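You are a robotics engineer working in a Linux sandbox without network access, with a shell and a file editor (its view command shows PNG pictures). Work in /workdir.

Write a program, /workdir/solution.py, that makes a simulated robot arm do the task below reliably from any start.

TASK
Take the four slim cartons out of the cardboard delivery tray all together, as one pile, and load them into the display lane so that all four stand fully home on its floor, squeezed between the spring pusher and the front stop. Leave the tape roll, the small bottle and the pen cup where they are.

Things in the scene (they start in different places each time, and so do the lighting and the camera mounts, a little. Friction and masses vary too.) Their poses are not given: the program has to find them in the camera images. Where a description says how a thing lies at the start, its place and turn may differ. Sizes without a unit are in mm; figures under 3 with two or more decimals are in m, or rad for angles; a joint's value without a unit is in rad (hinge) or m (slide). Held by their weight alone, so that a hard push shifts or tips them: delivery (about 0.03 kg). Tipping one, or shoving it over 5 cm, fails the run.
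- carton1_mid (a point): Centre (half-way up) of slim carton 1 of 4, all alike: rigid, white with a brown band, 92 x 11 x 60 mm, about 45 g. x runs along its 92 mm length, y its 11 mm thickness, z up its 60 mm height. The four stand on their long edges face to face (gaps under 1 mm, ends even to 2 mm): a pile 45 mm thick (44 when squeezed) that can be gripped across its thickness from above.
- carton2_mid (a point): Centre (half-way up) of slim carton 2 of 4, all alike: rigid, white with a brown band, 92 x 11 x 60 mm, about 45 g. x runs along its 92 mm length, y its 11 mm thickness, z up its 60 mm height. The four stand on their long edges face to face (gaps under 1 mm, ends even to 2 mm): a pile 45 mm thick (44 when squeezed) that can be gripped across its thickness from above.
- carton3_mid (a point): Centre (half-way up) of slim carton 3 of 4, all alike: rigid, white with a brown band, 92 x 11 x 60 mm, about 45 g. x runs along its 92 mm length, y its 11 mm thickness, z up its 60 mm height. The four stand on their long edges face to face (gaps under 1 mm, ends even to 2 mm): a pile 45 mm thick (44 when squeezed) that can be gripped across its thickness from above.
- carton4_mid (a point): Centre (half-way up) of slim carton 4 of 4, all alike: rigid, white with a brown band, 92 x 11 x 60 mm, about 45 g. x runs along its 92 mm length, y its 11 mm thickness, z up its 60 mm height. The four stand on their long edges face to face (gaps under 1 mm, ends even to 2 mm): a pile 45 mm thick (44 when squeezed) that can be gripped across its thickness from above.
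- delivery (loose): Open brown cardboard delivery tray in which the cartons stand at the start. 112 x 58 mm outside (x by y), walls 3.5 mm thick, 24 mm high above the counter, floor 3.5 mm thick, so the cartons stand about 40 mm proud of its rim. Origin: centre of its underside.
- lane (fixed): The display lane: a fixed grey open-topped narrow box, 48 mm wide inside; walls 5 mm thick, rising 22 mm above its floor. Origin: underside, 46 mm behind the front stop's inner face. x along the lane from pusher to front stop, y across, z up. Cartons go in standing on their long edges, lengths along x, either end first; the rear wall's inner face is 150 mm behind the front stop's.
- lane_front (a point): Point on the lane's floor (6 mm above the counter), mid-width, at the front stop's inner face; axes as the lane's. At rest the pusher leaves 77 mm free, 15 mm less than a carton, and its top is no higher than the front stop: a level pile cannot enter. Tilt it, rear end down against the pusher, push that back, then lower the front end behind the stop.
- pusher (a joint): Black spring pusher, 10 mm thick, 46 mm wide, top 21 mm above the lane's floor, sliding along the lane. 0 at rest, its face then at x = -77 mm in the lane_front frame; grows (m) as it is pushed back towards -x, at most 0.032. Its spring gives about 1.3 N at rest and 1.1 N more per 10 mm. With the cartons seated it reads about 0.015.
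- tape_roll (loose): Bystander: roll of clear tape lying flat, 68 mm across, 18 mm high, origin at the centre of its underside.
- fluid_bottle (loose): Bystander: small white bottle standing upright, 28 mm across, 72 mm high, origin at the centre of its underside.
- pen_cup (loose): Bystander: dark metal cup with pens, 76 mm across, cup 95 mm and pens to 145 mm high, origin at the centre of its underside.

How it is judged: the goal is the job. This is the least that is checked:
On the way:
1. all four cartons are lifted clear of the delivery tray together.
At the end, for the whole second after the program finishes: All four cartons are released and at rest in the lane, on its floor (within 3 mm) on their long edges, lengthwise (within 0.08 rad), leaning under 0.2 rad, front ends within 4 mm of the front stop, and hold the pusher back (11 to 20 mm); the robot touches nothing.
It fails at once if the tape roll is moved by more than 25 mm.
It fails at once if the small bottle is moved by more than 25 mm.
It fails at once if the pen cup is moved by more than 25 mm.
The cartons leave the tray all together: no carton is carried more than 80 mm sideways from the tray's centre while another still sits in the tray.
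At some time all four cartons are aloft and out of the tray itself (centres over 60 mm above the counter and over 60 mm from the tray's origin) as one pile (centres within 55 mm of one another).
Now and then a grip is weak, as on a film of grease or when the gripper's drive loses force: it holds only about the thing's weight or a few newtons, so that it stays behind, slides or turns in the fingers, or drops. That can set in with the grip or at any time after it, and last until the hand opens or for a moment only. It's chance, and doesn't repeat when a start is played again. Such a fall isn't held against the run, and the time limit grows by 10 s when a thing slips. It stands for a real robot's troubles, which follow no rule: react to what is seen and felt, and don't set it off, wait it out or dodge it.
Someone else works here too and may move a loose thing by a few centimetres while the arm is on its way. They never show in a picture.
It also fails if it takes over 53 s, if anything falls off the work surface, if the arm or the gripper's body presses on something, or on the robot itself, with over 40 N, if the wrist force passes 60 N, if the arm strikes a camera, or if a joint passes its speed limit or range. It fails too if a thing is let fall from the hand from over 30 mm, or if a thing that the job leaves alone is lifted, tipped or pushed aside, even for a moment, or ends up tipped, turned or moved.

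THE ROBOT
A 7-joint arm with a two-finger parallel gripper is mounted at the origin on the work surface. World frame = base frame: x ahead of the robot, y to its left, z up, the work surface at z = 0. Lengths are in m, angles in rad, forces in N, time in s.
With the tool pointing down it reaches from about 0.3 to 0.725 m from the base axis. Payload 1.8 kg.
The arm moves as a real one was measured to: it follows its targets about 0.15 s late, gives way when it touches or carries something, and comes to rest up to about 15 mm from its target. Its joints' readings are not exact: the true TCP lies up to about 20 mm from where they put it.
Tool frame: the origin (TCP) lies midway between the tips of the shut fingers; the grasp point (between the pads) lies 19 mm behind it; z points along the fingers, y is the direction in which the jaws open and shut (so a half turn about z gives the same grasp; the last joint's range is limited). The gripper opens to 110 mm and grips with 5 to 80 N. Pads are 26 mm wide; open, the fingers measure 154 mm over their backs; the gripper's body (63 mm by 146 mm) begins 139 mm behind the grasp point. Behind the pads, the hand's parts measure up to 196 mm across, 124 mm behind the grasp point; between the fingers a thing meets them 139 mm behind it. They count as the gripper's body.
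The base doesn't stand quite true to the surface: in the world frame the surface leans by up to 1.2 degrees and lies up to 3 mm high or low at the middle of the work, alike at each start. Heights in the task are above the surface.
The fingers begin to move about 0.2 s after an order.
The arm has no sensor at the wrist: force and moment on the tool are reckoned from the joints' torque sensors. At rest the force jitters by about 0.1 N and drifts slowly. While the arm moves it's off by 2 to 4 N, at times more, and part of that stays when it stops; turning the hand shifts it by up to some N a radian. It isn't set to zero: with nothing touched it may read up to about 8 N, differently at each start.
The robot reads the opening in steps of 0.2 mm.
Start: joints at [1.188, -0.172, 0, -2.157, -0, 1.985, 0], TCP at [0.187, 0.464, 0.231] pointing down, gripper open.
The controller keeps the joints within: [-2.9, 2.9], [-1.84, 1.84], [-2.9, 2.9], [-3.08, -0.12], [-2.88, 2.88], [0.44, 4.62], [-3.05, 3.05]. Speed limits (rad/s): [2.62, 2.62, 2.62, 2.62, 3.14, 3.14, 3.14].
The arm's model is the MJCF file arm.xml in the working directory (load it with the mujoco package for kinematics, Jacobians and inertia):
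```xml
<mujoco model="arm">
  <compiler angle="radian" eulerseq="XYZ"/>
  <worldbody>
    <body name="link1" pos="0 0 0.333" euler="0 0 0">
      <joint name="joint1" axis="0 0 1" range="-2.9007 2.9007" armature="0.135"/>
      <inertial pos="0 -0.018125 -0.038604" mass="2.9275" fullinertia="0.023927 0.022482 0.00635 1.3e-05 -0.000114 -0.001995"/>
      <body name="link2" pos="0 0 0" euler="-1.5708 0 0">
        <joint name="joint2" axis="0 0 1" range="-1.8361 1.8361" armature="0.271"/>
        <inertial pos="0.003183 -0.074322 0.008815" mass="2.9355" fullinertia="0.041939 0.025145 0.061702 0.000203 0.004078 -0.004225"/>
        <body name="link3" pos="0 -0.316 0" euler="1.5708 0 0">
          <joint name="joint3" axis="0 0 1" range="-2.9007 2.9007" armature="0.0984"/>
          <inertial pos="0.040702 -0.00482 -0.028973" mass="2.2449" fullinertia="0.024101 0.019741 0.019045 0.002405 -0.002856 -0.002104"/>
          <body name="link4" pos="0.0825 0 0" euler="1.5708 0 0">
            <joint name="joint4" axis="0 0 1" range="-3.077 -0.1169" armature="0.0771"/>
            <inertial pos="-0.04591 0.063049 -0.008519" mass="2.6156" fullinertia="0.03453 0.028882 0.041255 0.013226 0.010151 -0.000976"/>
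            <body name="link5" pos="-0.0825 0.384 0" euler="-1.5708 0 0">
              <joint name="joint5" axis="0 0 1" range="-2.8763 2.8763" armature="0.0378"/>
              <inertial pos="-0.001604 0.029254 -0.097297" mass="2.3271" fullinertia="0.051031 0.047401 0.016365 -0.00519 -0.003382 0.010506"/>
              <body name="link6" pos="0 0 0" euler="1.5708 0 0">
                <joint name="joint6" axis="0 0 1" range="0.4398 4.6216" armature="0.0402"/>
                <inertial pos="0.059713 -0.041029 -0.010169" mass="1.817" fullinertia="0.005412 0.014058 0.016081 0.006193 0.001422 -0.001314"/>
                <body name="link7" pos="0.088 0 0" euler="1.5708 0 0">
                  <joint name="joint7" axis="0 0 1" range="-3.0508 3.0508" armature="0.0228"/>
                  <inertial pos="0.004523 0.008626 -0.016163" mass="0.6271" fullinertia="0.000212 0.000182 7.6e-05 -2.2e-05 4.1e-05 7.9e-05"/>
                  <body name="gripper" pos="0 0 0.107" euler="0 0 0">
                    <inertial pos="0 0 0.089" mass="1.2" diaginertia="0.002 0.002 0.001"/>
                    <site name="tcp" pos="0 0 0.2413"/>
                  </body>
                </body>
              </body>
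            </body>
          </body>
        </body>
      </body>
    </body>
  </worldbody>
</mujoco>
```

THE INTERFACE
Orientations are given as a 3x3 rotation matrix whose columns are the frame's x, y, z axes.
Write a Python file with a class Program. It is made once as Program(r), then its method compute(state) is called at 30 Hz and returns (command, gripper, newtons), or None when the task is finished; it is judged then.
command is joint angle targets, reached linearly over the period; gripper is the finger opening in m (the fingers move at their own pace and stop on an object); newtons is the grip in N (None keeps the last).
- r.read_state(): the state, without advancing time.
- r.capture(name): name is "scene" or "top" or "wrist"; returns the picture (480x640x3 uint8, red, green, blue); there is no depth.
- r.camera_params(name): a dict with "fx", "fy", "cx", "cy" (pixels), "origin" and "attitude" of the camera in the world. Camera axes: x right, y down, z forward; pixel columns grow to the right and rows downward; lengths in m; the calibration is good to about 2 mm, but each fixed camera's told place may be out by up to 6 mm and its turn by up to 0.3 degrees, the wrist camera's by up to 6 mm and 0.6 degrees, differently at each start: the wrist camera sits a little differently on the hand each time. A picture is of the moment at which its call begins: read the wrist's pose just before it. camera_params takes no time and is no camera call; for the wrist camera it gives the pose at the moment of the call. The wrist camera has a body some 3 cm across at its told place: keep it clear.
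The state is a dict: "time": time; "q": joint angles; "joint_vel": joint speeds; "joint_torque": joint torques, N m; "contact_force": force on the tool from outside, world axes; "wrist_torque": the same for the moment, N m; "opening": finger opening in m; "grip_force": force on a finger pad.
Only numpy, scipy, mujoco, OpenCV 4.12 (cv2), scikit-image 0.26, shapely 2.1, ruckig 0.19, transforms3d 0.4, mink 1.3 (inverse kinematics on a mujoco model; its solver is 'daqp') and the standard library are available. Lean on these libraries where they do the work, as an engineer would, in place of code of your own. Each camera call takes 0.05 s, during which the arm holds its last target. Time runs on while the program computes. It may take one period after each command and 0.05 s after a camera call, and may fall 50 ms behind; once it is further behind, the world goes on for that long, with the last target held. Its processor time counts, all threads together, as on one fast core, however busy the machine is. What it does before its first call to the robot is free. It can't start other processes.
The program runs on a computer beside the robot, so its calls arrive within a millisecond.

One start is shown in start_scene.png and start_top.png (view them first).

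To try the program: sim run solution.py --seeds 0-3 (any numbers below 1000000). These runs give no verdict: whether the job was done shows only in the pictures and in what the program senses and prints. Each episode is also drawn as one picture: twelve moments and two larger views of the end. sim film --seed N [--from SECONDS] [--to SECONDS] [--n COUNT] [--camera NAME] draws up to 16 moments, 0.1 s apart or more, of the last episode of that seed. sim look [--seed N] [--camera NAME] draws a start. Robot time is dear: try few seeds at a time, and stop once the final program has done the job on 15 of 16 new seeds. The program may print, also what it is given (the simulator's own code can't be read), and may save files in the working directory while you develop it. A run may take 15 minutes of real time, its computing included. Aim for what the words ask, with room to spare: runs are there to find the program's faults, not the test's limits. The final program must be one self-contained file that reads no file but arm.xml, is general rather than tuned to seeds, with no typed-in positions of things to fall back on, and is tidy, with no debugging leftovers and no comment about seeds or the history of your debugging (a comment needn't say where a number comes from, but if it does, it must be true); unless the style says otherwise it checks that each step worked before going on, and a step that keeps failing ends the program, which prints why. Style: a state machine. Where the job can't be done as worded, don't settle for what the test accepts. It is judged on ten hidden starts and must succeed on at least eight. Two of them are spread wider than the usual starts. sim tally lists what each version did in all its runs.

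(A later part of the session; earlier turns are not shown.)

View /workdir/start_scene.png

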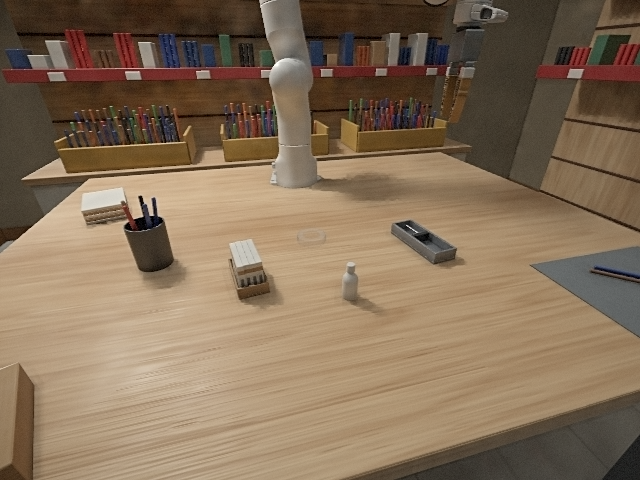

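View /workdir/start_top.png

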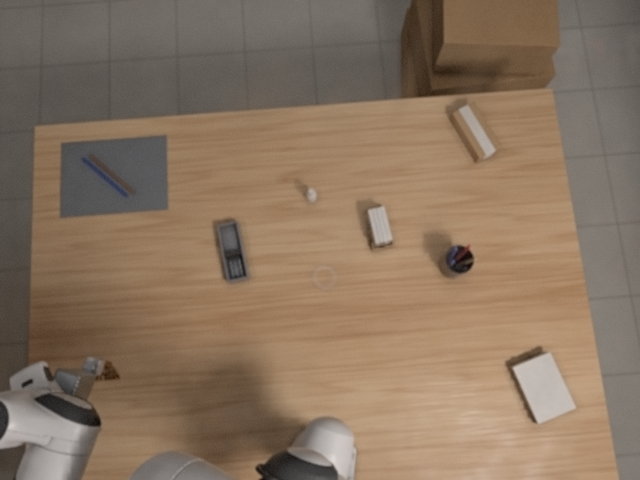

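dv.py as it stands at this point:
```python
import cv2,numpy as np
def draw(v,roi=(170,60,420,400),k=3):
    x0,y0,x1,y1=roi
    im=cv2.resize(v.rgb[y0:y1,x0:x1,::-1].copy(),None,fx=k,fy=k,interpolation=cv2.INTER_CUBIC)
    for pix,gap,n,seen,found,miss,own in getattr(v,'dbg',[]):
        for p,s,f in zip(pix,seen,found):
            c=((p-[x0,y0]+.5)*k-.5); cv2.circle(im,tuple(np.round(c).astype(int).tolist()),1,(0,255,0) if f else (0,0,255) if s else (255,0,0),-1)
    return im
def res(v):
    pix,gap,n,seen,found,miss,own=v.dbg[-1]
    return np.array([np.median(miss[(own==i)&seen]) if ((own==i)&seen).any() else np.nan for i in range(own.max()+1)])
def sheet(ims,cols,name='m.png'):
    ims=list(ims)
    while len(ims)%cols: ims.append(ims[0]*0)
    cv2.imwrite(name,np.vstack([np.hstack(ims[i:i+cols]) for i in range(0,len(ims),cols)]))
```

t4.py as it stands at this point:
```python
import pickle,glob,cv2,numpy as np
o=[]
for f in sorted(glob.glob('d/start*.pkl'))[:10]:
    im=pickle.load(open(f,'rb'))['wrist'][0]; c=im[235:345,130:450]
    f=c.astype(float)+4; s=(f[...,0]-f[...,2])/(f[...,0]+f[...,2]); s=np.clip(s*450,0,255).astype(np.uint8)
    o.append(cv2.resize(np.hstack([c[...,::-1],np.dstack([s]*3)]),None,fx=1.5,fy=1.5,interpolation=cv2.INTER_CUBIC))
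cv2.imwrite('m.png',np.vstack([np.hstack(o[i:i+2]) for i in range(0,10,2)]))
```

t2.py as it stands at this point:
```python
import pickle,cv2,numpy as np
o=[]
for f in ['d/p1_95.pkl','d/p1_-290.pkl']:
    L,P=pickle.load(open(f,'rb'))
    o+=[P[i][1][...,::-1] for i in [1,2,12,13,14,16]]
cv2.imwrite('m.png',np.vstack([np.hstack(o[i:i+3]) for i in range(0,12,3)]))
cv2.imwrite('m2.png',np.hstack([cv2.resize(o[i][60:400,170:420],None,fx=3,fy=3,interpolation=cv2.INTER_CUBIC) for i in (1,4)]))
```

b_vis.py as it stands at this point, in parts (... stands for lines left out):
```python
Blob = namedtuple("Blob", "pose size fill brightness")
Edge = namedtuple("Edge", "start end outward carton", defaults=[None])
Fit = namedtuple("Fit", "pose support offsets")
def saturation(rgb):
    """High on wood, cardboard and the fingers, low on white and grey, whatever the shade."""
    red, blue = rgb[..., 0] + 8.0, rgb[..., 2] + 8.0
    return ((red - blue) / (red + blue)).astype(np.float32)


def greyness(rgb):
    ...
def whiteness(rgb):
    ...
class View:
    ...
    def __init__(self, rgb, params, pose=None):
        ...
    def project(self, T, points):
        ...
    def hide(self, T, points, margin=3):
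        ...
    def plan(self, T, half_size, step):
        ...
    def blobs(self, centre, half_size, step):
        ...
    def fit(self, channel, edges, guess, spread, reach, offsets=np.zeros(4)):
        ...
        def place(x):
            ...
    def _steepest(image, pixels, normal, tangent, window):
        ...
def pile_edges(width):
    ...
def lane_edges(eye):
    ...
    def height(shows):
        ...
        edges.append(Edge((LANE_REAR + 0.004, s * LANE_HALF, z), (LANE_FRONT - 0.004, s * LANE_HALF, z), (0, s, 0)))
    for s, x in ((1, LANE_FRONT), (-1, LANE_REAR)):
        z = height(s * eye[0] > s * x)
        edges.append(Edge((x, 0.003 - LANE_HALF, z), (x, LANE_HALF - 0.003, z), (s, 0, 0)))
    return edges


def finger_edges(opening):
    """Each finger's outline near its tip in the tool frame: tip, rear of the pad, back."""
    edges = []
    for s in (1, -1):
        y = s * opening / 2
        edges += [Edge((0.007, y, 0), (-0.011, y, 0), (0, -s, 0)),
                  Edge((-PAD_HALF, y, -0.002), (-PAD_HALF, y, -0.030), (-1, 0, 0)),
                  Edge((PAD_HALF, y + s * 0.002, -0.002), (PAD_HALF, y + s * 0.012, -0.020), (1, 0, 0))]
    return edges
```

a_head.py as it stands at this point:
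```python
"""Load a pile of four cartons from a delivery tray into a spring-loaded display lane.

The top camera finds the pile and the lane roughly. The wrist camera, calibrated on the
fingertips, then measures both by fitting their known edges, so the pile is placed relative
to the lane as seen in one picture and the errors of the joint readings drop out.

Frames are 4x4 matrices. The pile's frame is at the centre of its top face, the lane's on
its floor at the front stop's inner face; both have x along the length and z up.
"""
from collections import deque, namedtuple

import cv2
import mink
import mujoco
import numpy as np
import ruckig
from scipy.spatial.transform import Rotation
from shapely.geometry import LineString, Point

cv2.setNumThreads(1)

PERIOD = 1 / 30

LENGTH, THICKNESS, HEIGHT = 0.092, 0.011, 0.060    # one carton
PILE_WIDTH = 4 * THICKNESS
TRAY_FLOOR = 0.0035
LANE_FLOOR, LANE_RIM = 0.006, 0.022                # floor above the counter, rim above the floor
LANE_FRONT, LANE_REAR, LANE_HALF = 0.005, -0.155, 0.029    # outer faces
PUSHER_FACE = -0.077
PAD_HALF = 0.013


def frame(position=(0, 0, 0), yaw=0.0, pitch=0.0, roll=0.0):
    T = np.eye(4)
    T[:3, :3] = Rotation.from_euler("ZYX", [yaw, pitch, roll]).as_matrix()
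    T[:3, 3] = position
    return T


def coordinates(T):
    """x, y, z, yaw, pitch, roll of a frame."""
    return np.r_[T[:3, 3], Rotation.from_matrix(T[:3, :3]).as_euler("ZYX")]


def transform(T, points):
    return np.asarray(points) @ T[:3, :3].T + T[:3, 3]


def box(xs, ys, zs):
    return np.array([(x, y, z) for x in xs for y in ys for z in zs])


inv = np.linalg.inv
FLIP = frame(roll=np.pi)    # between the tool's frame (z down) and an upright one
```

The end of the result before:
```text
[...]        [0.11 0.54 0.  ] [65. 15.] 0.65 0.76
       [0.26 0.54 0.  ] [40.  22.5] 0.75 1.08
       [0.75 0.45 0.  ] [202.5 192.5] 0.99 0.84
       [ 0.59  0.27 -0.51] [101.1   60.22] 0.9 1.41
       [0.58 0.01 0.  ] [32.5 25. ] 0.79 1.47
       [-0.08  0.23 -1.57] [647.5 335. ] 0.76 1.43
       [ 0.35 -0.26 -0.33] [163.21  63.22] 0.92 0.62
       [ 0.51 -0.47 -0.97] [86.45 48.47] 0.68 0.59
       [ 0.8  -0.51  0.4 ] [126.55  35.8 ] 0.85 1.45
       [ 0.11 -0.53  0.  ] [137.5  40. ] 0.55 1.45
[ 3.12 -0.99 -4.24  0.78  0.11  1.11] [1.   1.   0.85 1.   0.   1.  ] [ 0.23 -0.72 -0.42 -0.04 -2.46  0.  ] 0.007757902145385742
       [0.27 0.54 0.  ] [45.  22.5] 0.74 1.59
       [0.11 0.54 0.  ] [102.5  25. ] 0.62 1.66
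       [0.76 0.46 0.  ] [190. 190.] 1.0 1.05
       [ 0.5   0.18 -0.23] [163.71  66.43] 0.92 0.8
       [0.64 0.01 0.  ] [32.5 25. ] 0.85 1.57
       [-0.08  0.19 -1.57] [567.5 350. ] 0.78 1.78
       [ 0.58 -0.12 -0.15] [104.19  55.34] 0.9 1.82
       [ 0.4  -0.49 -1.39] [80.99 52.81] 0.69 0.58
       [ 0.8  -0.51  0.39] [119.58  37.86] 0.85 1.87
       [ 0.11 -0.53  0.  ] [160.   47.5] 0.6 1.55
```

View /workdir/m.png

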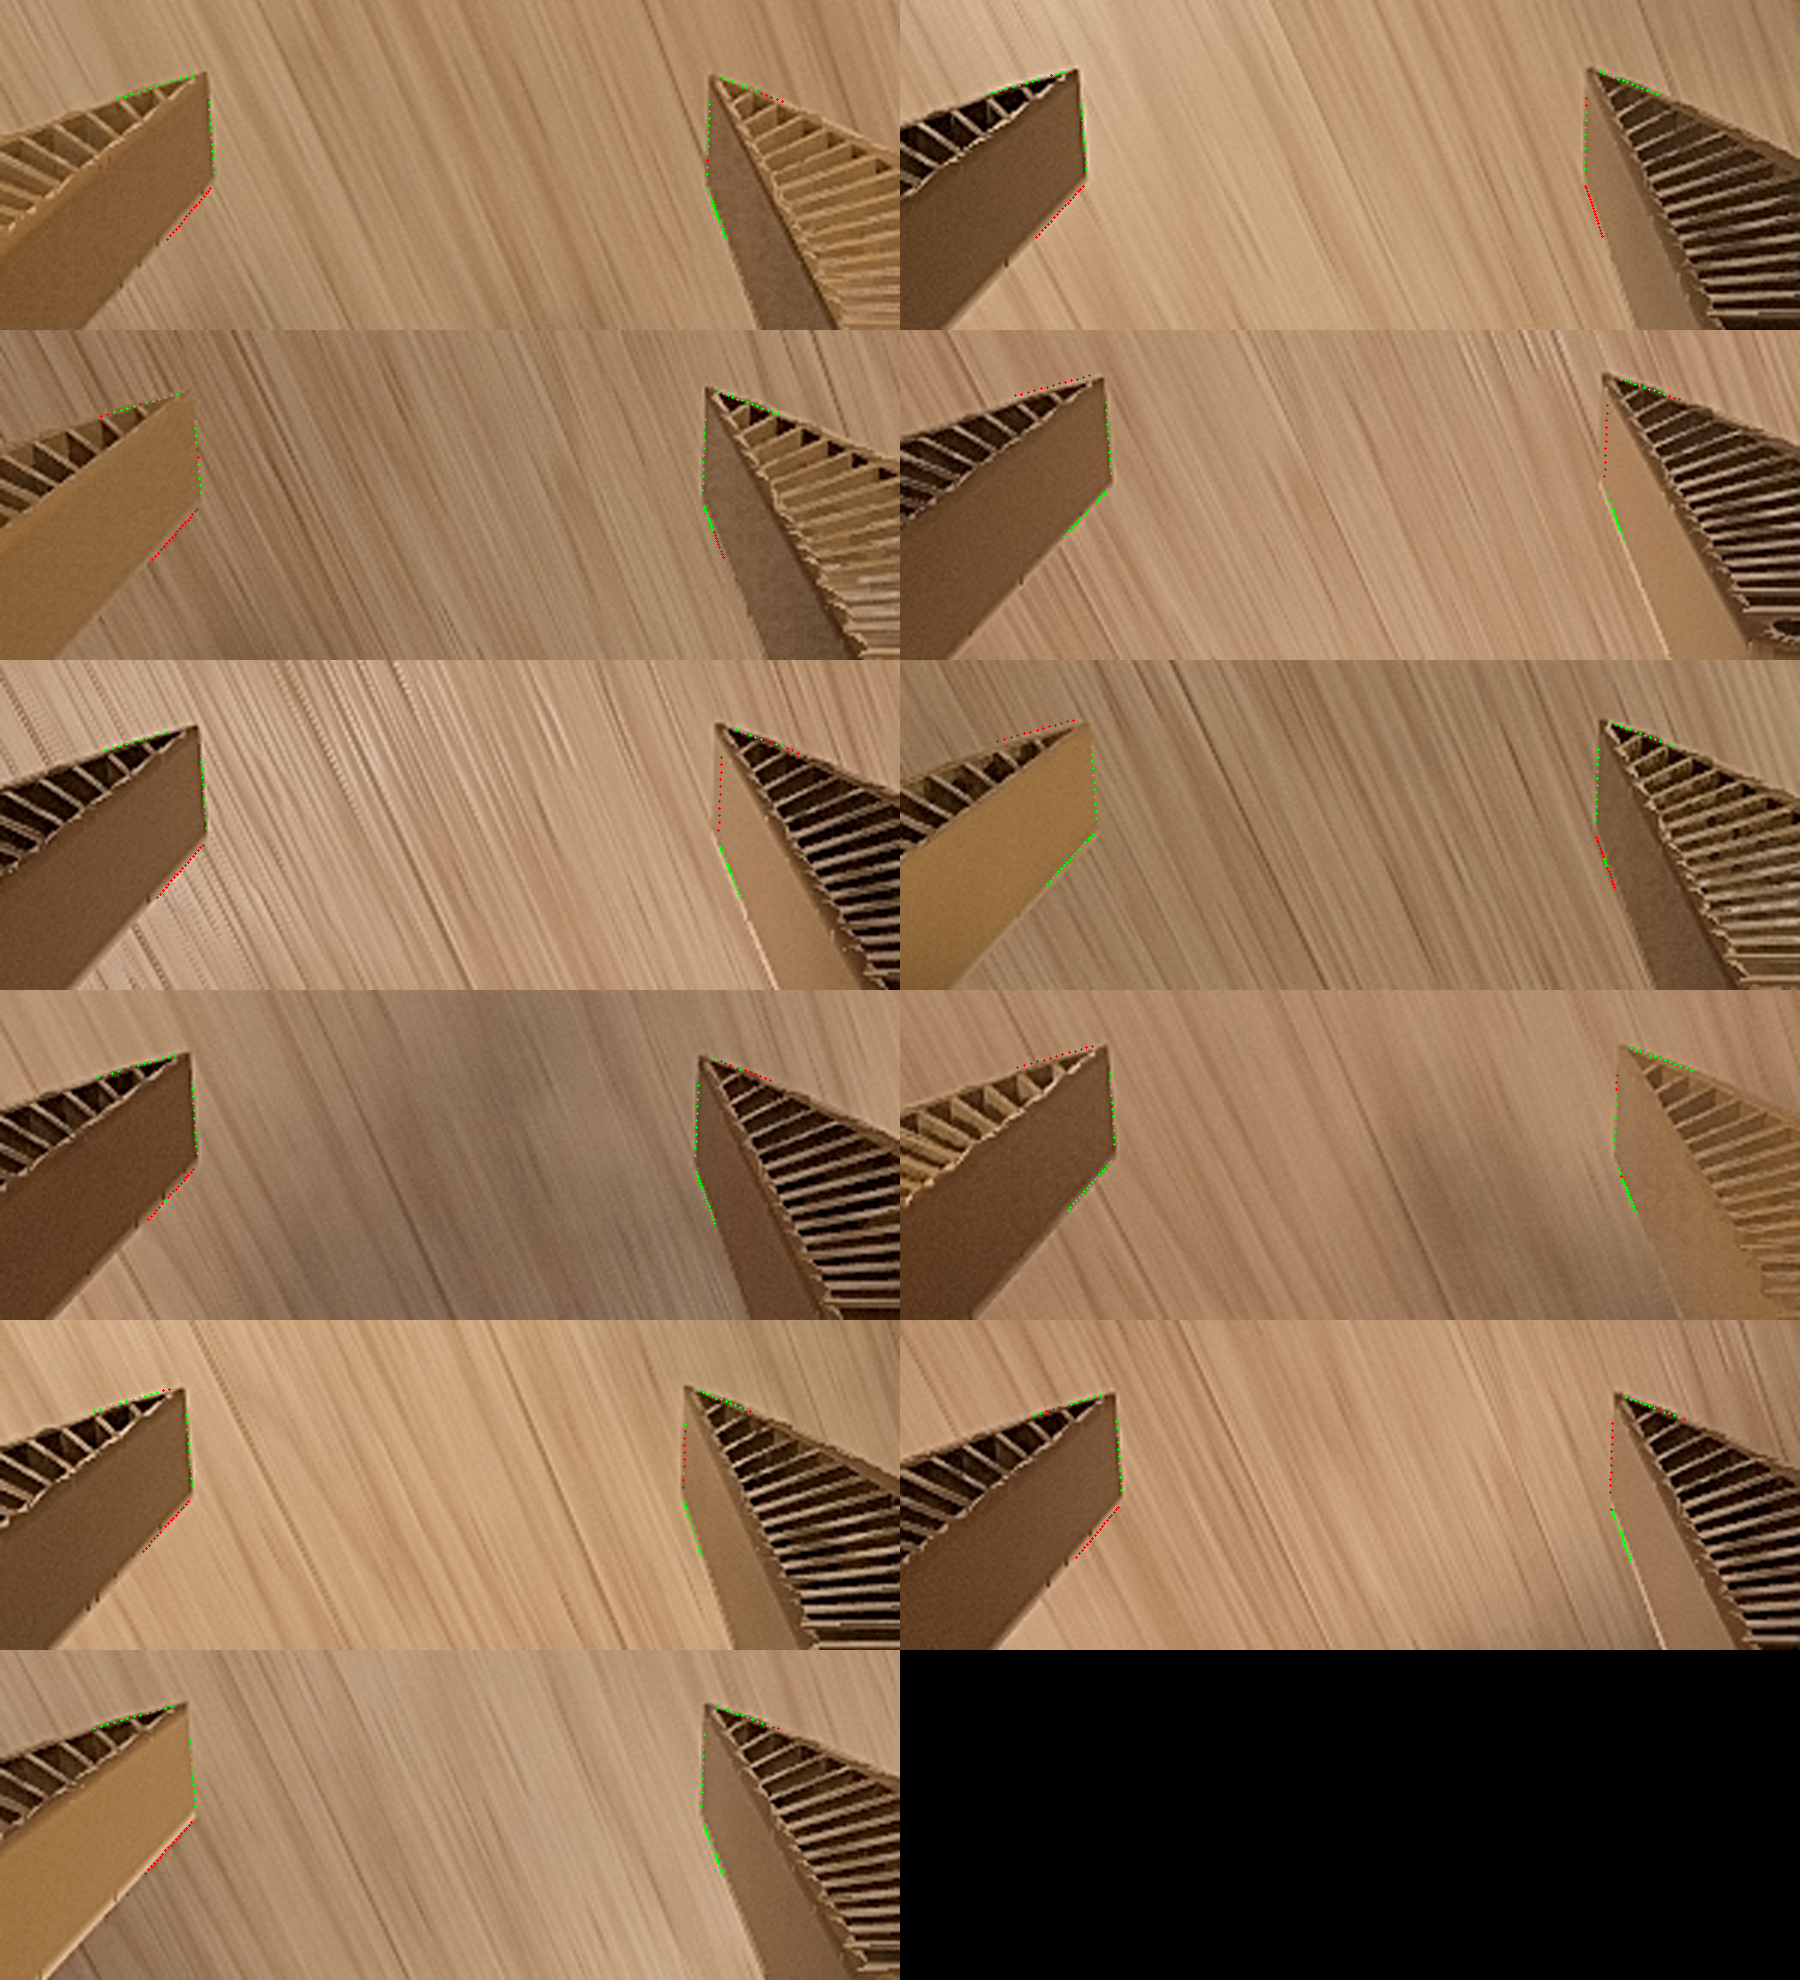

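```bash
cd /workdir; cat > t6.py <<'E'
exec(open('a_head.py').read()+open('b_vis.py').read())
import pickle,glob,time
from dv import *
from scipy.optimize import minimize
np.set_printoptions(precision=2,suppress=True,linewidth=170)
M=np.eye(4);M[:3,3]=[0.0727,0.0223,-0.2209];M[:3,:3]=Rotation.from_matrix([[0,-0.9769,-0.2139],[1,0,0],[0,-0.2139,0.9769]]).as_matrix()
IM=[pickle.load(open(f,'rb'))['wrist'] for f in sorted(glob.glob('d/start*.pkl'))]
def fe(g,o=.11058):
    g=g*1e-3;E=[]
    for s in (1,-1):
        y=s*o/2
        E+=[Edge((0.009,y,0),(-0.010,y,0),(0,-s,0)),Edge((-g[0],y,-.003),(-g[1],y,-.06),(-1,0,0)),Edge((g[0],y+s*g[2],-.002),(g[0],y+s*g[3],-.03),(1,0,0))]
    return E
def cost(g,vb=0):
    c=0;o=[]
    for im in IM:
        v=View(*im,M);F=v.fit(lambda r:200*saturation(r),fe(g),np.eye(4),[.004]*3+[.004]*3,12);c+=np.minimum(v.dbg[-1][5]**2,2).mean()
        if vb: print(coordinates(F.pose)*1e3,F.support,res(v));o.append(draw(v,(140,235,440,345),3))
    if vb: sheet(o,2)
    return c
s=minimize(cost,[12.3,12.3,2,16],method='Nelder-Mead',options=dict(maxfev=200,initial_simplex=[12.3,12.3,2,16]+np.vstack([np.zeros(4),np.eye(4)])));print(s.x,s.fun);cost(s.x,1)
o=[]
for f in ['d/p1_95.pkl','d/p1_-290.pkl']:
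    L,P=pickle.load(open(f,'rb'))
    for n,im,c,T,st in P:
        if st['opening']>.1: 
            v=View(im,c,M);F=v.fit(lambda r:200*saturation(r),fe(s.x),np.eye(4),[.004]*3+[.004]*3,12)
            if n=='start':mount=inv(F.pose)@M
            if n!='step':print('   fing',coordinates(F.pose)*1e3)
        v=View(im,c,T@mount);p=T[:3,3].copy()
        if n=='start' or st['opening']<.07:continue
        if n[0]!='p':
            p[2]=.028;b=min(v.blobs(p,.13,.001),key=lambda b:abs(b.size-[.16,.058]).sum());G=b.pose@frame((.075,0,-.022))
            F=v.fit(greyness,lane_edges((inv(G)@v.pose)[:3,3]),G,[.01,.01,.015,.02,.02,.1],10)
        else:
            p[2]=.0635;b=min(v.blobs(p,.13,.001),key=lambda b:abs(b.size-[.092,.045]).sum())
            F=v.fit(whiteness,pile_edges(.045),b.pose,[.01,.01,.015,.01,.01,.1],8)
        print(n,b.size*1e3,coordinates(F.pose)*1e3,F.support,res(v),F.offsets*1e3)
        if n!='step':o.append(draw(v,(230,100,400,380),2))
sheet(o,5,'m2.png')
E
python t6.py
```

View /workdir/m2.png

```text
[12.3  12.27  2.25 15.41] 1.9928687117742283
[-2.3   0.83  1.72  3.21  0.54 -2.37] [0.92 1.   0.95 1.   1.   1.  ] [-0.19  0.01 -0.16  0.09 -0.03  0.11]
[-0.25 -4.08 -1.37 -0.82 -0.15  0.34] [0.   0.32 0.8  1.   0.97 0.9 ] [ 0.41  0.13  0.13 -0.11  0.09  0.17]
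[ 2.21 -0.51 -2.67 -1.61 -0.37  1.41] [1.   1.   1.   0.83 1.   0.75] [ 0.06 -0.18  0.06  0.12 -0.15 -0.45]
[ 3.56  0.16  3.24 -2.52 -0.36 -0.33] [0.   1.   0.95 1.   1.   0.85] [ 0.7   0.02  0.31  0.05 -0.05 -0.42]
[ 1.76  1.89 -5.58 -0.18 -1.27  0.92] [0.   1.   0.75 1.   1.   0.9 ] [ 1.02  0.01 -0.13 -0.06  0.02 -0.06]
[ 1.39 -1.72 -1.06 -2.07 -0.43 -0.36] [1.   0.5  0.85 1.   1.   0.45] [-0.04  0.02  0.37 -0.06 -0.02 -1.02]
[ 0.62 -1.93 -0.96  4.18 -1.03 -2.4 ] [1.  1.  0.9 1.  1.  0.8] [-0.01 -0.02 -0.46  0.16 -0.14 -0.13]
[ 2.33  2.2  -0.41 -1.62  0.38  0.82] [0.33 0.47 0.85 1.   1.   0.95] [-0.34  0.25  0.33 -0.02  0.02 -0.03]
[-1.2  -4.32  2.96 -1.6   0.3   2.06] [1.   1.   0.9  1.   0.92 0.95] [ 0.13 -0.01  0.08 -0.01 -0.03 -0.07]
[-2.35  2.2   2.55  2.24 -0.73 -2.04] [0.   0.95 0.9  1.   1.   0.9 ] [ 0.13 -0.11 -0.43  0.17 -0.15 -0.22]
[ 4.01 -1.13 -4.16  2.3  -1.45  0.77] [1.   1.   0.9  1.   1.   0.85] [ 0.06 -0.05 -0.42  0.14 -0.17 -0.45]
   fing [-0.23 -4.05 -1.45 -0.63 -0.05  0.45]
   fing [  6.94   2.89 -19.1   -2.4   -0.81   1.98]
lane13 [164.12  60.67] [635.82 104.95  13.76 308.77 -13.2   -5.11] [1. 1. 1. 1.] [ 0.01  0.01 -0.   -0.01] [0. 0. 0. 0.]
   fing [  6.74   2.89 -19.3   -2.22  -1.69   2.07]
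lane6 [164.48  61.17] [634.36 105.37  13.01 309.89 -11.62  -8.19] [1. 1. 1. 1.] [-0.02  0.    0.02  0.02] [0. 0. 0. 0.]
step [164.58  60.88] [634.33 105.36  12.98 310.04 -11.69  -9.35] [1. 1. 1. 1.] [-0.01 -0.02 -0.   -0.01] [0. 0. 0. 0.]
step [164.44  61.08] [634.42 105.38  12.78 310.01  -8.46 -10.23] [1. 1. 1. 1.] [-0.04 -0.02  0.08  0.06] [0. 0. 0. 0.]
step [164.47  60.92] [634.45 105.41  12.95 309.83  -9.05  -7.97] [1. 1. 1. 1.] [-0.03 -0.04  0.04  0.05] [0. 0. 0. 0.]
step [164.43  60.77] [634.43 105.48  13.12 309.62 -10.75  -4.37] [1. 1. 1. 1.] [-0.02 -0.04  0.05  0.06] [0. 0. 0. 0.]
step [164.43  60.9 ] [634.42 105.46  13.32 309.8  -12.66  -6.12] [1. 1. 1. 1.] [-0.   -0.01  0.05  0.03] [0. 0. 0. 0.]
step [164.46  61.13] [634.43 105.44  13.27 309.64 -12.15  -6.3 ] [1. 1. 1. 1.] [-0.02 -0.02  0.03  0.04] [0. 0. 0. 0.]
step [164.47  60.9 ] [634.43 105.38  12.84 309.84  -8.32  -7.58] [1. 1. 1. 1.] [-0.03 -0.03  0.05  0.05] [0. 0. 0. 0.]
step [164.41  60.82] [634.36 105.34  13.07 309.97 -12.31  -8.74] [1. 1. 1. 1.] [-0.01 -0.01 -0.   -0.  ] [0. 0. 0. 0.]
step [164.67  60.86] [634.45 105.28  12.74 309.89  -7.65  -8.81] [1. 1. 1. 1.] [-0.06 -0.04  0.14  0.09] [0. 0. 0. 0.]
   fing [-0.34 -3.65 -2.19 -0.27 -0.51 -0.32]
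lanetilt [166.38  61.29] [634.13 105.88  15.88 309.38 -18.47 -11.37] [1. 1. 1. 1.] [-0.08 -0.08  0.14  0.09] [0. 0. 0. 0.]
   fing [  6.82   2.75 -18.87  -2.28  -1.99   1.29]
pile10 [98.03 48.24] [ 637.82 -149.4    72.46  -51.26    0.79   -0.58] [1. 1. 1. 1. 1. 1. 1. 1. 1. 1.] [-0.06 -0.05  0.16  0.32  0.04 -0.07  0.1   0.21 -0.01 -0.02] [-0.76  0.81 -0.02 -0.03]
pile3 [99.73 49.66] [ 636.62 -148.78   71.63  -51.66    4.48   -1.08] [1.   0.79 1.   1.   1.   1.   1.   1.   0.8  1.  ] [-0.06 -0.07  0.12  0.67  0.18  0.18  0.   -0.    0.02  0.06] [-0.71  0.78 -0.   -0.06]
   fing [-2.31  0.83  1.73  3.11  0.59 -2.27]
   fing [-2.42  0.87  2.04  4.44 -0.63 -1.84]
lane13 [165.03  61.51] [ 503.32 -324.86   16.82 -295.19  -13.58   -6.12] [1. 1. 1. 1.] [0.   0.   0.03 0.03] [0. 0. 0. 0.]
   fing [-2.43  0.82  1.96  4.42 -1.12 -2.58]
lane6 [166.23  61.82] [ 502.59 -323.2    16.98 -293.5   -15.56  -11.48] [1. 1. 1. 1.] [-0.02 -0.02  0.02  0.03] [0. 0. 0. 0.]
step [166.34  61.97] [ 502.58 -323.21   16.98 -293.3   -15.18  -12.99] [1. 1. 1. 1.] [-0.02 -0.01  0.01  0.05] [0. 0. 0. 0.]
step [166.09  61.81] [ 502.6  -323.22   17.06 -293.55  -15.4   -12.87] [1. 1. 1. 1.] [-0.01 -0.01  0.02  0.04] [0. 0. 0. 0.]
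step [166.11  61.78] [ 502.63 -323.15   17.01 -293.53  -15.15  -10.38] [1. 1. 1. 1.] [-0.02 -0.02 -0.    0.01] [0. 0. 0. 0.]
step [166.13  61.73] [ 502.7  -323.18   16.94 -293.33  -13.67  -11.42] [1. 1. 1. 1.] [-0.02 -0.03  0.09  0.06] [0. 0. 0. 0.]
step [166.24  62.04] [ 502.61 -323.19   16.98 -293.8   -14.73  -12.15] [1. 1. 1. 1.] [-0.01 -0.01  0.01  0.03] [0. 0. 0. 0.]
step [166.25  61.87] [ 502.64 -323.19   17.16 -293.55  -15.79  -12.17] [1. 1. 1. 1.] [-0.01 -0.02  0.04  0.03] [0. 0. 0. 0.]
step [166.32  61.63] [ 502.61 -323.17   16.96 -293.46  -14.7   -10.83] [1. 1. 1. 1.] [-0.01 -0.01  0.01 -0.01] [0. 0. 0. 0.]
step [166.09  61.79] [ 502.56 -323.23   16.94 -293.44  -15.09  -12.82] [1. 1. 1. 1.] [-0.02 -0.02  0.05  0.05] [0. 0. 0. 0.]
step [166.02  61.79] [ 502.38 -323.19   16.74 -293.31  -15.46  -10.65] [1. 1. 1. 1.] [-0.02 -0.02  0.02  0.03] [0. 0. 0. 0.]
   fing [-2.78  0.34  3.4   3.59 -1.05 -2.27]
lanetilt [167.78  61.95] [ 501.39 -323.47   18.9  -295.83  -14.53  -16.74] [1. 1. 1. 1.] [-0.06 -0.08  0.1   0.09] [0. 0. 0. 0.]
   fing [-2.16  1.01  1.8   4.03 -1.14 -2.36]
pile10 [96.66 48.98] [ 611.9   164.95   71.09 -519.65   -2.51    0.31] [1. 1. 1. 1. 1. 1. 1. 1. 1. 1.] [ 0.05  0.03  0.03  0.02 -0.05 -0.07 -0.02 -0.12 -0.05 -0.07] [ 0.01  0.08  0.06 -0.16]
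pile3 [96.79 49.04] [ 610.62  165.19   71.51 -519.67   -8.7     1.65] [0.72 1.   1.   1.   1.   1.   1.   1.   1.   1.  ] [ 0.19  0.1  -0.01 -0.   -0.14 -0.21 -0.17 -0.26 -0.07 -0.1 ] [ 0.15  0.07  0.08 -0.31]
```

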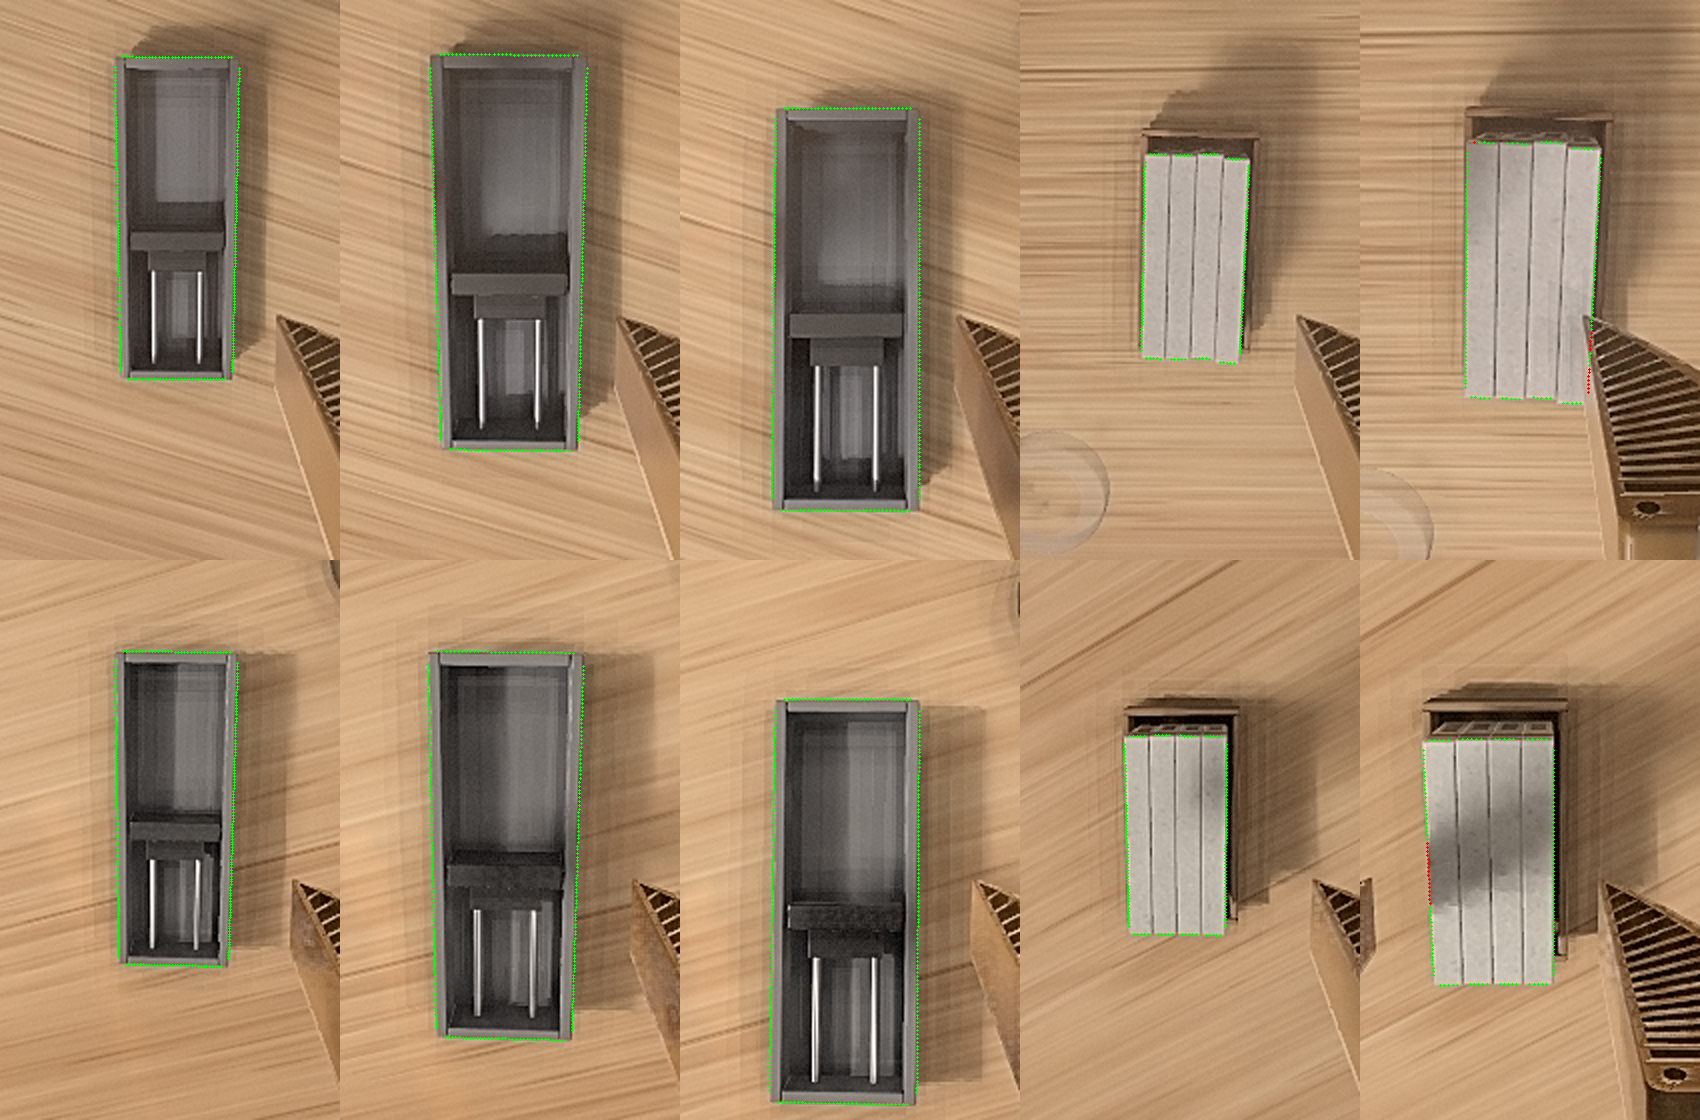

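```bash
cd /workdir; python - <<'E'
s=open('b_vis.py').read()
i=s.index('def finger_edges')
s=s[:i]+'''def finger_edges(opening):
    """Each finger's outline near its tip, in the hand's frame: tip, rear of the pad, back."""
    edges = []
    for s in (1, -1):
        y = s * opening / 2
        edges += [Edge((0.009, y, 0), (-0.010, y, 0), (0, -s, 0)),
                  Edge((-PAD_HALF, y, 0.003), (-PAD_HALF, y, 0.060), (-1, 0, 0)),
                  Edge((PAD_HALF, y + s * 0.0022, 0.002), (PAD_HALF, y + s * 0.0154, 0.030), (1, 0, 0))]
    return edges


def finger_hull(opening, side):
    y = side * opening / 2
    return np.vstack([box((-PAD_HALF, PAD_HALF), (y,), (0,)),
                      box((-PAD_HALF, PAD_HALF), (y, y + side * 0.045), (0.095,))])


def pile_hull():
    return box((-LENGTH / 2 - 0.001, LENGTH / 2 + 0.001), (-PILE_WIDTH / 2, PILE_WIDTH / 2), (-HEIGHT, 0))


def best_blob(blobs, size, tolerance):
    """The well-filled rectangle nearest to the size, if any is within the tolerance."""
    def misfit(blob):
        return np.abs((blob.size - size) / tolerance).max()

    return min((b for b in blobs if b.fill > 0.75 and misfit(b) < 1), key=misfit, default=None)

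'''
s=s.replace('''    return ((red - blue) / (red + blue)).astype(np.float32)''','''    return (200 * (red - blue) / (red + blue)).astype(np.float32)''')
open('b_vis.py','w').write(s)
s=open('a_head.py').read().replace('PAD_HALF = 0.013','PAD_HALF = 0.0123                                  # as it shows in the wrist camera')
s=s.replace('''Frames are 4x4 matrices. The pile's frame is at the centre of its top face, the lane's on
its floor at the front stop's inner face; both have x along the length and z up.''','''Frames are 4x4 matrices with z up. The hand's frame is at the TCP, the pile's at the centre
of its top face and the lane's on its floor at the front stop's inner face.''').replace("and an upright one","and the hand's")
open('a_head.py','w').write(s)
E
cat > c_arm.py <<'E'

# ---------------------------------------------------------------------------- arm

class Arm:
    """Moves the hand along straight lines and closes a position loop around the arm's servo.

    The servo is a soft spring in joint and tool space with much dry friction. The torque that
    overcomes friction, damping and steady loads is turned into an offset of the joint targets.
    """

    # Rough model of the servo, fitted to recorded motions.
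    JOINT_SPRING = np.diag([40.0, 30, 50, 25, 35, 25, 10])
    TOOL_SPRING = np.diag([480.0] * 3 + [16] * 3)
    JOINT_DAMPING = np.diag([5.0, 7, 6, 2.5, 3, 2.7, 1.1])
    TOOL_DAMPING = np.diag([36.0] * 3 + [2.4] * 3)
    FRICTION = np.array([0.7, 0.8, 0.55, 0.6, 1.05, 1.15, 0.33])
    LEAD = 2 * PERIOD

    def __init__(self):
        self.model = mujoco.MjModel.from_xml_path("arm.xml")
        self.model.jnt_range[:] += [0.06, -0.06]
        self.data = mujoco.MjData(self.model)
        self.ik = mink.Configuration(self.model)
        self.reach = mink.FrameTask("tcp", "site", position_cost=1.0, orientation_cost=0.5)
        self.posture = mink.PostureTask(self.model, cost=[0, 0, 0.005, 0, 0, 0, 0])
        self.posture.set_target(np.zeros(7))
        self.limits = [mink.ConfigurationLimit(self.model)]
        self.planner = ruckig.Ruckig(6)
        self.load = np.zeros(7)

    def start(self, state):
        self.now = state["time"]
        self.ik.update(state["q"])
        self.history = deque([(self.now, np.r_[state["q"], np.zeros(7)])], maxlen=5)
        self.path, self.path_start, self.path_end = None, self.now, self.now
        self.goal = coordinates(self.hand(state["q"]))

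    def hand(self, q):
        self.data.qpos[:] = q
        mujoco.mj_kinematics(self.model, self.data)
        T = frame(self.data.site_xpos[0])
        T[:3, :3] = self.data.site_xmat[0].reshape(3, 3)
        return T @ FLIP

    def _sample(self, time):
        if self.path is None or time >= self.path_end:
            return self.goal, np.zeros(6), np.zeros(6)
        return self.path.at_time(max(time - self.path_start, 0.0))

    def reference(self):
        """Where the hand should be now."""
        return self.hand(self.wanted)

    def aim(self, pose, speed, acceleration=0.6):
        """Head for a pose, from whatever motion is under way."""
        begin = self.history[-1][0]
        request = ruckig.InputParameter(6)
        request.current_position, request.current_velocity, request.current_acceleration = self._sample(begin)
        self.goal = coordinates(pose)
        bearing = np.arctan2(self.goal[1], self.goal[0])
        self.goal[3] = bearing + (self.goal[3] - bearing + np.pi) % (2 * np.pi) - np.pi
        request.target_position = self.goal
        request.max_velocity = [speed] * 3 + [min(8 * speed, 1.2)] * 3
        request.max_acceleration = [acceleration] * 3 + [4 * acceleration] * 3
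        request.max_jerk = [6 * acceleration] * 3 + [24 * acceleration] * 3
        request.synchronization = ruckig.Synchronization.Phase
        self.path = ruckig.Trajectory(6)
        self.planner.calculate(request, self.path)
        self.path_start, self.path_end = begin, begin + self.path.duration

    def moving(self):
        return self.now < self.path_end

    def command(self, state):
        self.now = state["time"]
        q, speed = state["q"], state["joint_vel"]
        ahead = self.now + self.LEAD
        pose = self._sample(ahead)[0]
        self.reach.set_target(mink.SE3.from_matrix(frame(pose[:3], *pose[3:]) @ FLIP))
        for _ in range(3):
            step = mink.solve_ik(self.ik, [self.reach, self.posture], 1.0, "daqp", 1e-4, limits=self.limits)
            self.ik.integrate_inplace(step, 1.0)
        q_ahead = self.ik.q
        last_time, last = self.history[-1]
        speed_ahead = (q_ahead - last[:7]) / (ahead - last_time)
        self.history.append((ahead, np.r_[q_ahead, speed_ahead]))
        times, rows = zip(*self.history)
        self.wanted, wanted_speed = np.reshape([np.interp(self.now, times, c) for c in np.transpose(rows)], (2, 7))

        jacobian = self.ik.get_frame_jacobian("tcp", "site")
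        spring = self.JOINT_SPRING + jacobian.T @ self.TOOL_SPRING @ jacobian
        damping = self.JOINT_DAMPING + jacobian.T @ self.TOOL_DAMPING @ jacobian
        error = self.wanted - q
        urge = np.tanh((error + 0.12 * (wanted_speed - speed)) / 0.003)
        self.load = np.clip(self.load + 3.5 * PERIOD * self.FRICTION * urge, -3.5, 3.5)
        torque = self.FRICTION * (0.7 * np.tanh(speed_ahead / 0.01) + 0.7 * urge) + self.load + damping @ speed_ahead
        return np.clip(q_ahead + np.linalg.solve(spring, torque) + error, *self.model.jnt_range.T)

E
cat > d_prog.py <<'E'

# ---------------------------------------------------------------------------- task

GRIP_FORCE = 50.0
GRIP_DEPTH = 0.030       # fingertips below the pile's top
OPEN = 0.066
TRAVEL_HEIGHT = 0.19     # fingertips above the pens
TILT = 0.30


def pile_by_corner(end, x, z, tilt):
    """The pile in the lane's frame, front end raised by tilt, with the lower edge of one end
    (1 front, -1 rear) at x, z."""
    return frame((x, 0, z), pitch=-tilt) @ frame((-end * LENGTH / 2, 0, HEIGHT))


class Failed(Exception):
    pass


class Program:
    def __init__(self, robot):
        self.robot = robot
        self.arm = Arm()
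        self.state = robot.read_state()
        self.arm.start(self.state)
        self.opening = 0.11
        self.machine = self.run()
        self.log=[];self.views=[]  #DEV

    def compute(self, state):
        self.state = state
        try:
            next(self.machine)
        except StopIteration:
            import pickle; pickle.dump((self.log,self.views),open(f'd/run_{self.tag}.pkl','wb'))  #DEV
            return None
        self.state = self.robot.read_state()
        c=self.arm.command(self.state);self.log.append((self.name,self.state,c,self.arm.wanted));return c,self.opening,GRIP_FORCE  #DEV
        return self.arm.command(self.state), self.opening, GRIP_FORCE

    def say(self,*a): np.set_printoptions(precision=1,suppress=True,linewidth=200);print(f"{self.state['time']:.2f}",self.name,*a)  #DEV

    def run(self):
        name = "survey"
        try:
            while name:
                self.name=name  #DEV
                name = yield from getattr(self, name)()
        except Failed as reason:
            print("stopped:", reason)

    def hand(self):
        return self.arm.hand(self.state["q"])

    def wait(self, seconds):
        end = self.state["time"] + seconds
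        while self.state["time"] < end:
            yield

    def move(self, pose, speed, settle=0.0, acceleration=0.6):
        self.arm.aim(pose, speed, acceleration)
        yield
        while self.arm.moving():
            yield
        yield from self.wait(settle)
        self.say('   err',coordinates(inv(pose)@self.hand())*1e3,self.state['contact_force'])  #DEV

    def look(self):
        self.state = self.robot.read_state()
        hand = self.hand()
        view = View(self.robot.capture("wrist"), self.optics, hand @ self.mount)
        view.hand = hand
        view.hide(hand, box((-0.06, 0.014), (-0.12, 0.12), (0.125,)))
        self.views.append((self.name,self.state,view))  #DEV
        return view

    def hide_fingers(self, view):
        for side in (1, -1):
            view.hide(view.hand, finger_hull(self.state["opening"], side))

    def survey(self):
        top = View(self.robot.capture("top"), self.robot.camera_params("top"))
        blobs = [b for b in top.blobs((0.4, 0, 0.04), 0.55, 0.0025) if 0.25 < np.hypot(*b.pose[:2, 3]) < 0.8]
        lane = best_blob(blobs, (0.163, 0.063), (0.018, 0.014))
        pile = best_blob(blobs, (0.102, 0.054), (0.018, 0.014))
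        self.lane = lane.pose @ frame((0.075, 0, LANE_FLOOR - 0.04))
        self.pile = pile.pose @ frame((0, 0, TRAY_FLOOR + HEIGHT - 0.04))
        self.tag=f'{self.lane[0,3]*1e3:.0f}_{self.lane[1,3]*1e3:.0f}';print('tag',self.tag)  #DEV
        self.state = self.robot.read_state()
        self.optics = self.robot.camera_params("wrist")
        view = View(self.robot.capture("wrist"), self.optics)
        view.pose = inv(self.hand()) @ view.pose
        fits = [view.fit(saturation, finger_edges(self.state["opening"]), frame((x, y, 0)), [0.004] * 6, 4)
                for x in (-0.004, 0, 0.004) for y in (-0.004, 0, 0.004)]
        fit = max(fits, key=lambda f: f.support.sum())
        self.say(coordinates(fit.pose)*1e3,fit.support)  #DEV
        self.mount = frame(-fit.pose[:3, 3]) @ view.pose
        self.opening = OPEN
        yield
        return "measure_lane"

    def fit_lane(self, view, spread, reach):
        fit = view.fit(greyness, lane_edges((inv(self.lane) @ view.pose)[:3, 3]), self.lane, spread, reach)
        self.say('lane',coordinates(inv(self.lane)@fit.pose)*1e3,fit.support)  #DEV
        return fit

    def measure_lane(self):
        yield from self.move(self.lane @ frame((-0.075, 0, TRAVEL_HEIGHT)), 0.4, acceleration=0.8)
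        yield from self.move(self.lane @ frame((-0.075, 0, 0.12)), 0.3, 0.2)
        view = self.look()
        centre = transform(self.lane, (-0.075, 0, LANE_RIM))
        blob = best_blob(view.blobs(centre, 0.14, 0.001), (0.162, 0.060), (0.02, 0.015))
        self.lane = blob.pose @ frame((0.075, 0, -LANE_RIM))
        self.hide_fingers(view)
        self.lane = self.fit_lane(view, [0.01, 0.01, 0.015, 0.015, 0.015, 0.1], 10).pose
        self.say(coordinates(self.lane)*1e3)  #DEV
        return "find_pile"

    def find_pile(self):
        yield from self.move(self.pile @ frame((0, 0, 0.08)), 0.4, 0.2)
        view = self.look()
        blob = best_blob(view.blobs(self.pile[:3, 3], 0.14, 0.001), (0.096, 0.048), (0.018, 0.014))
        self.hide_fingers(view)
        fit = view.fit(whiteness, pile_edges(0.045), blob.pose, [0.01, 0.01, 0.015, 0.005, 0.005, 0.1], 8)
        self.say(coordinates(fit.pose)*1e3,fit.support)  #DEV
        self.pile = fit.pose
        yield from self.move(self.pile @ frame((0, 0, 0.02)), 0.2, 0.2)
        view = self.look()
        self.hide_fingers(view)
        fit = view.fit(whiteness, pile_edges(0.045), self.pile, [0.01, 0.01, 0.015, 0.005, 0.005, 0.1], 8)
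        self.say(coordinates(fit.pose)*1e3,fit.support)  #DEV
        self.pile = fit.pose
        return "grasp"

    def fit_held(self, view):
        fit = view.fit(whiteness, pile_edges(PILE_WIDTH), view.hand @ self.held, [0.005, 0.002, 0.005, 0.003, 0.03, 0.01], 6)
        self.held = inv(view.hand) @ fit.pose
        self.say('held',coordinates(self.held)*1e3,fit.support,fit.offsets*1e3,self.state['opening'],self.state['grip_force'])  #DEV
        view.hide(fit.pose, pile_hull())
        self.hide_fingers(view)

    def grasp(self):
        yield from self.move(self.pile @ frame((0, 0, -GRIP_DEPTH)), 0.1, 0.1)
        self.opening = 0.0
        yield from self.wait(0.8)
        self.held = frame((0, 0, GRIP_DEPTH))
        self.fit_held(self.look())
        yield from self.move(self.pile @ frame((0, 0, 0.065)), 0.15, 0.1)
        self.fit_held(self.look())
        return "carry"

    def place(self, *corner):
        return self.lane @ pile_by_corner(*corner) @ inv(self.held)

    def update(self):
        view = self.look()
        self.fit_held(view)
        self.lane = self.fit_lane(view, [0.002, 0.002, 0.001, 0.002, 0.002, 0.005], 6).pose
        self.say('rel',coordinates(inv(self.lane)@view.hand@self.held@frame((LENGTH/2,0,-HEIGHT)))*1e3)  #DEV

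    def carry(self):
        yield from self.move(self.place(-1, -0.11, 0.09, TILT), 0.25)
        yield from self.move(self.place(-1, -0.11, 0.036, TILT), 0.15, 0.3)
        self.update()
        yield from self.move(self.place(-1, -0.069, 0.030, TILT), 0.1, 0.3)
        self.update()
        yield from self.move(self.place(-1, -0.069, 0.028, TILT), 0.1, 0.3)
        self.update()
        yield from self.move(self.place(-1, -0.069, 0.009, TILT), 0.03, 0.1)
        self.update()
        yield from self.move(self.place(1, -0.006, 0.036, TILT), 0.04, 0.1)
        self.update()
        yield from self.move(self.place(1, -0.005, 0.004, 0), 0.04, 0.1)
        self.update()
        yield from self.move(self.place(1, -0.003, -0.003, 0), 0.008, 0.1)
        self.update()
        self.opening = 0.06
        yield from self.wait(0.7)
        self.update()
        yield from self.move(self.hand() @ frame((0, 0, 0.08)), 0.1, 0.2)
        view = self.look()
        fit = view.fit(whiteness, pile_edges(0.045), self.lane @ pile_by_corner(1, 0, 0, 0), [0.005, 0.003, 0.005, 0.003, 0.03, 0.02], 6)
        view.hide(fit.pose, pile_hull())
        self.hide_fingers(view)
        self.lane = self.fit_lane(view, [0.002, 0.002, 0.001, 0.002, 0.002, 0.005], 6).pose
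        self.say('rel',coordinates(inv(self.lane)@fit.pose@frame((LENGTH/2,0,-HEIGHT)))*1e3,fit.support,fit.offsets*1e3)  #DEV
E
cat a_head.py b_vis.py c_arm.py d_prog.py > dev.py; sim run dev.py --seeds 1
```

```text
seed 1: stopped at 10.42 s: joint 7 passed its speed limit (10.42 s)
  peaks (forces smoothed over 0.04 s; joint_speed as a share of its limit): {'wrist_N': 55.12, 'joint_speed': 1.11}
  printed:
    tag 614_117
    0.05 survey [-0.4  4.2  0.8  1.   0.4  1.1] [1.  1.  0.9 0.8 0.5 0.8]
    1.80 measure_lane    err [-0.6 18.6 -3.8 14.6 13.5 -4.2] [-6.6  5.7 -2.6]
    3.00 measure_lane    err [ -5.8 -25.3   0.   -7.8   3.1  10.4] [  0.1 -16.9  -1.2]
    3.00 measure_lane lane [ 1.3 -0.2  6.1  0.3 -0.2 22.4] [1. 1. 1. 1.]
    3.00 measure_lane [634.8 106.8  12.1 315.5  -0.2  22.4]
    4.68 find_pile    err [ 27.1  79.3  15.5  44.2 -33.3 -61.9] [ 2.4 24.2  2.4]
    4.68 find_pile [ 638.  -149.3   79.8  -71.1   -0.2   -0.2] [ 1.  1.  1. nan  1. nan  1. nan  1. nan]
    5.70 find_pile    err [ 13.2  50.3  23.8  40.9 -17.5 -55.7] [ 1.  13.8  6.4]
    5.70 find_pile [ 636.8 -150.3   74.4  -59.7   -0.5   -0.3] [0.4 1.  1.  nan 1.  nan 1.  nan 1.  1. ]
    6.78 grasp    err [-12.4 -63.8   8.8 -21.1   1.2 -42.2] [ -2.1 -13.5   1.4]
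    7.58 grasp held [-0.9  0.8 31.2 -0.2  0.9  0. ] [0.1 0.  1.  nan 0.6 nan 1.  nan 1.  nan] [ 0.3  0.1 -0.1 -0.2] 0.000388 0.0
    8.80 grasp    err [ -33.  -102.7   -3.5  -42.2   18.2  -26.1] [-13.  -31.1  -0.6]
    8.80 grasp held [-0.7  0.9 31.   0.8  0.7  0. ] [0.1 0.  0.  nan 0.4 nan 0.8 nan 0.2 nan] [ 0.3  1.3  0.6 -2.2] 0.000388 0.0
    10.38 carry    err [ -6.8 -73.4  18.6  41.6 -20.4 -39.2] [  8.  -35.1   0.5]
seed 1 drawn, picture: /workdir/pics/film_15_1.png
1 run
```

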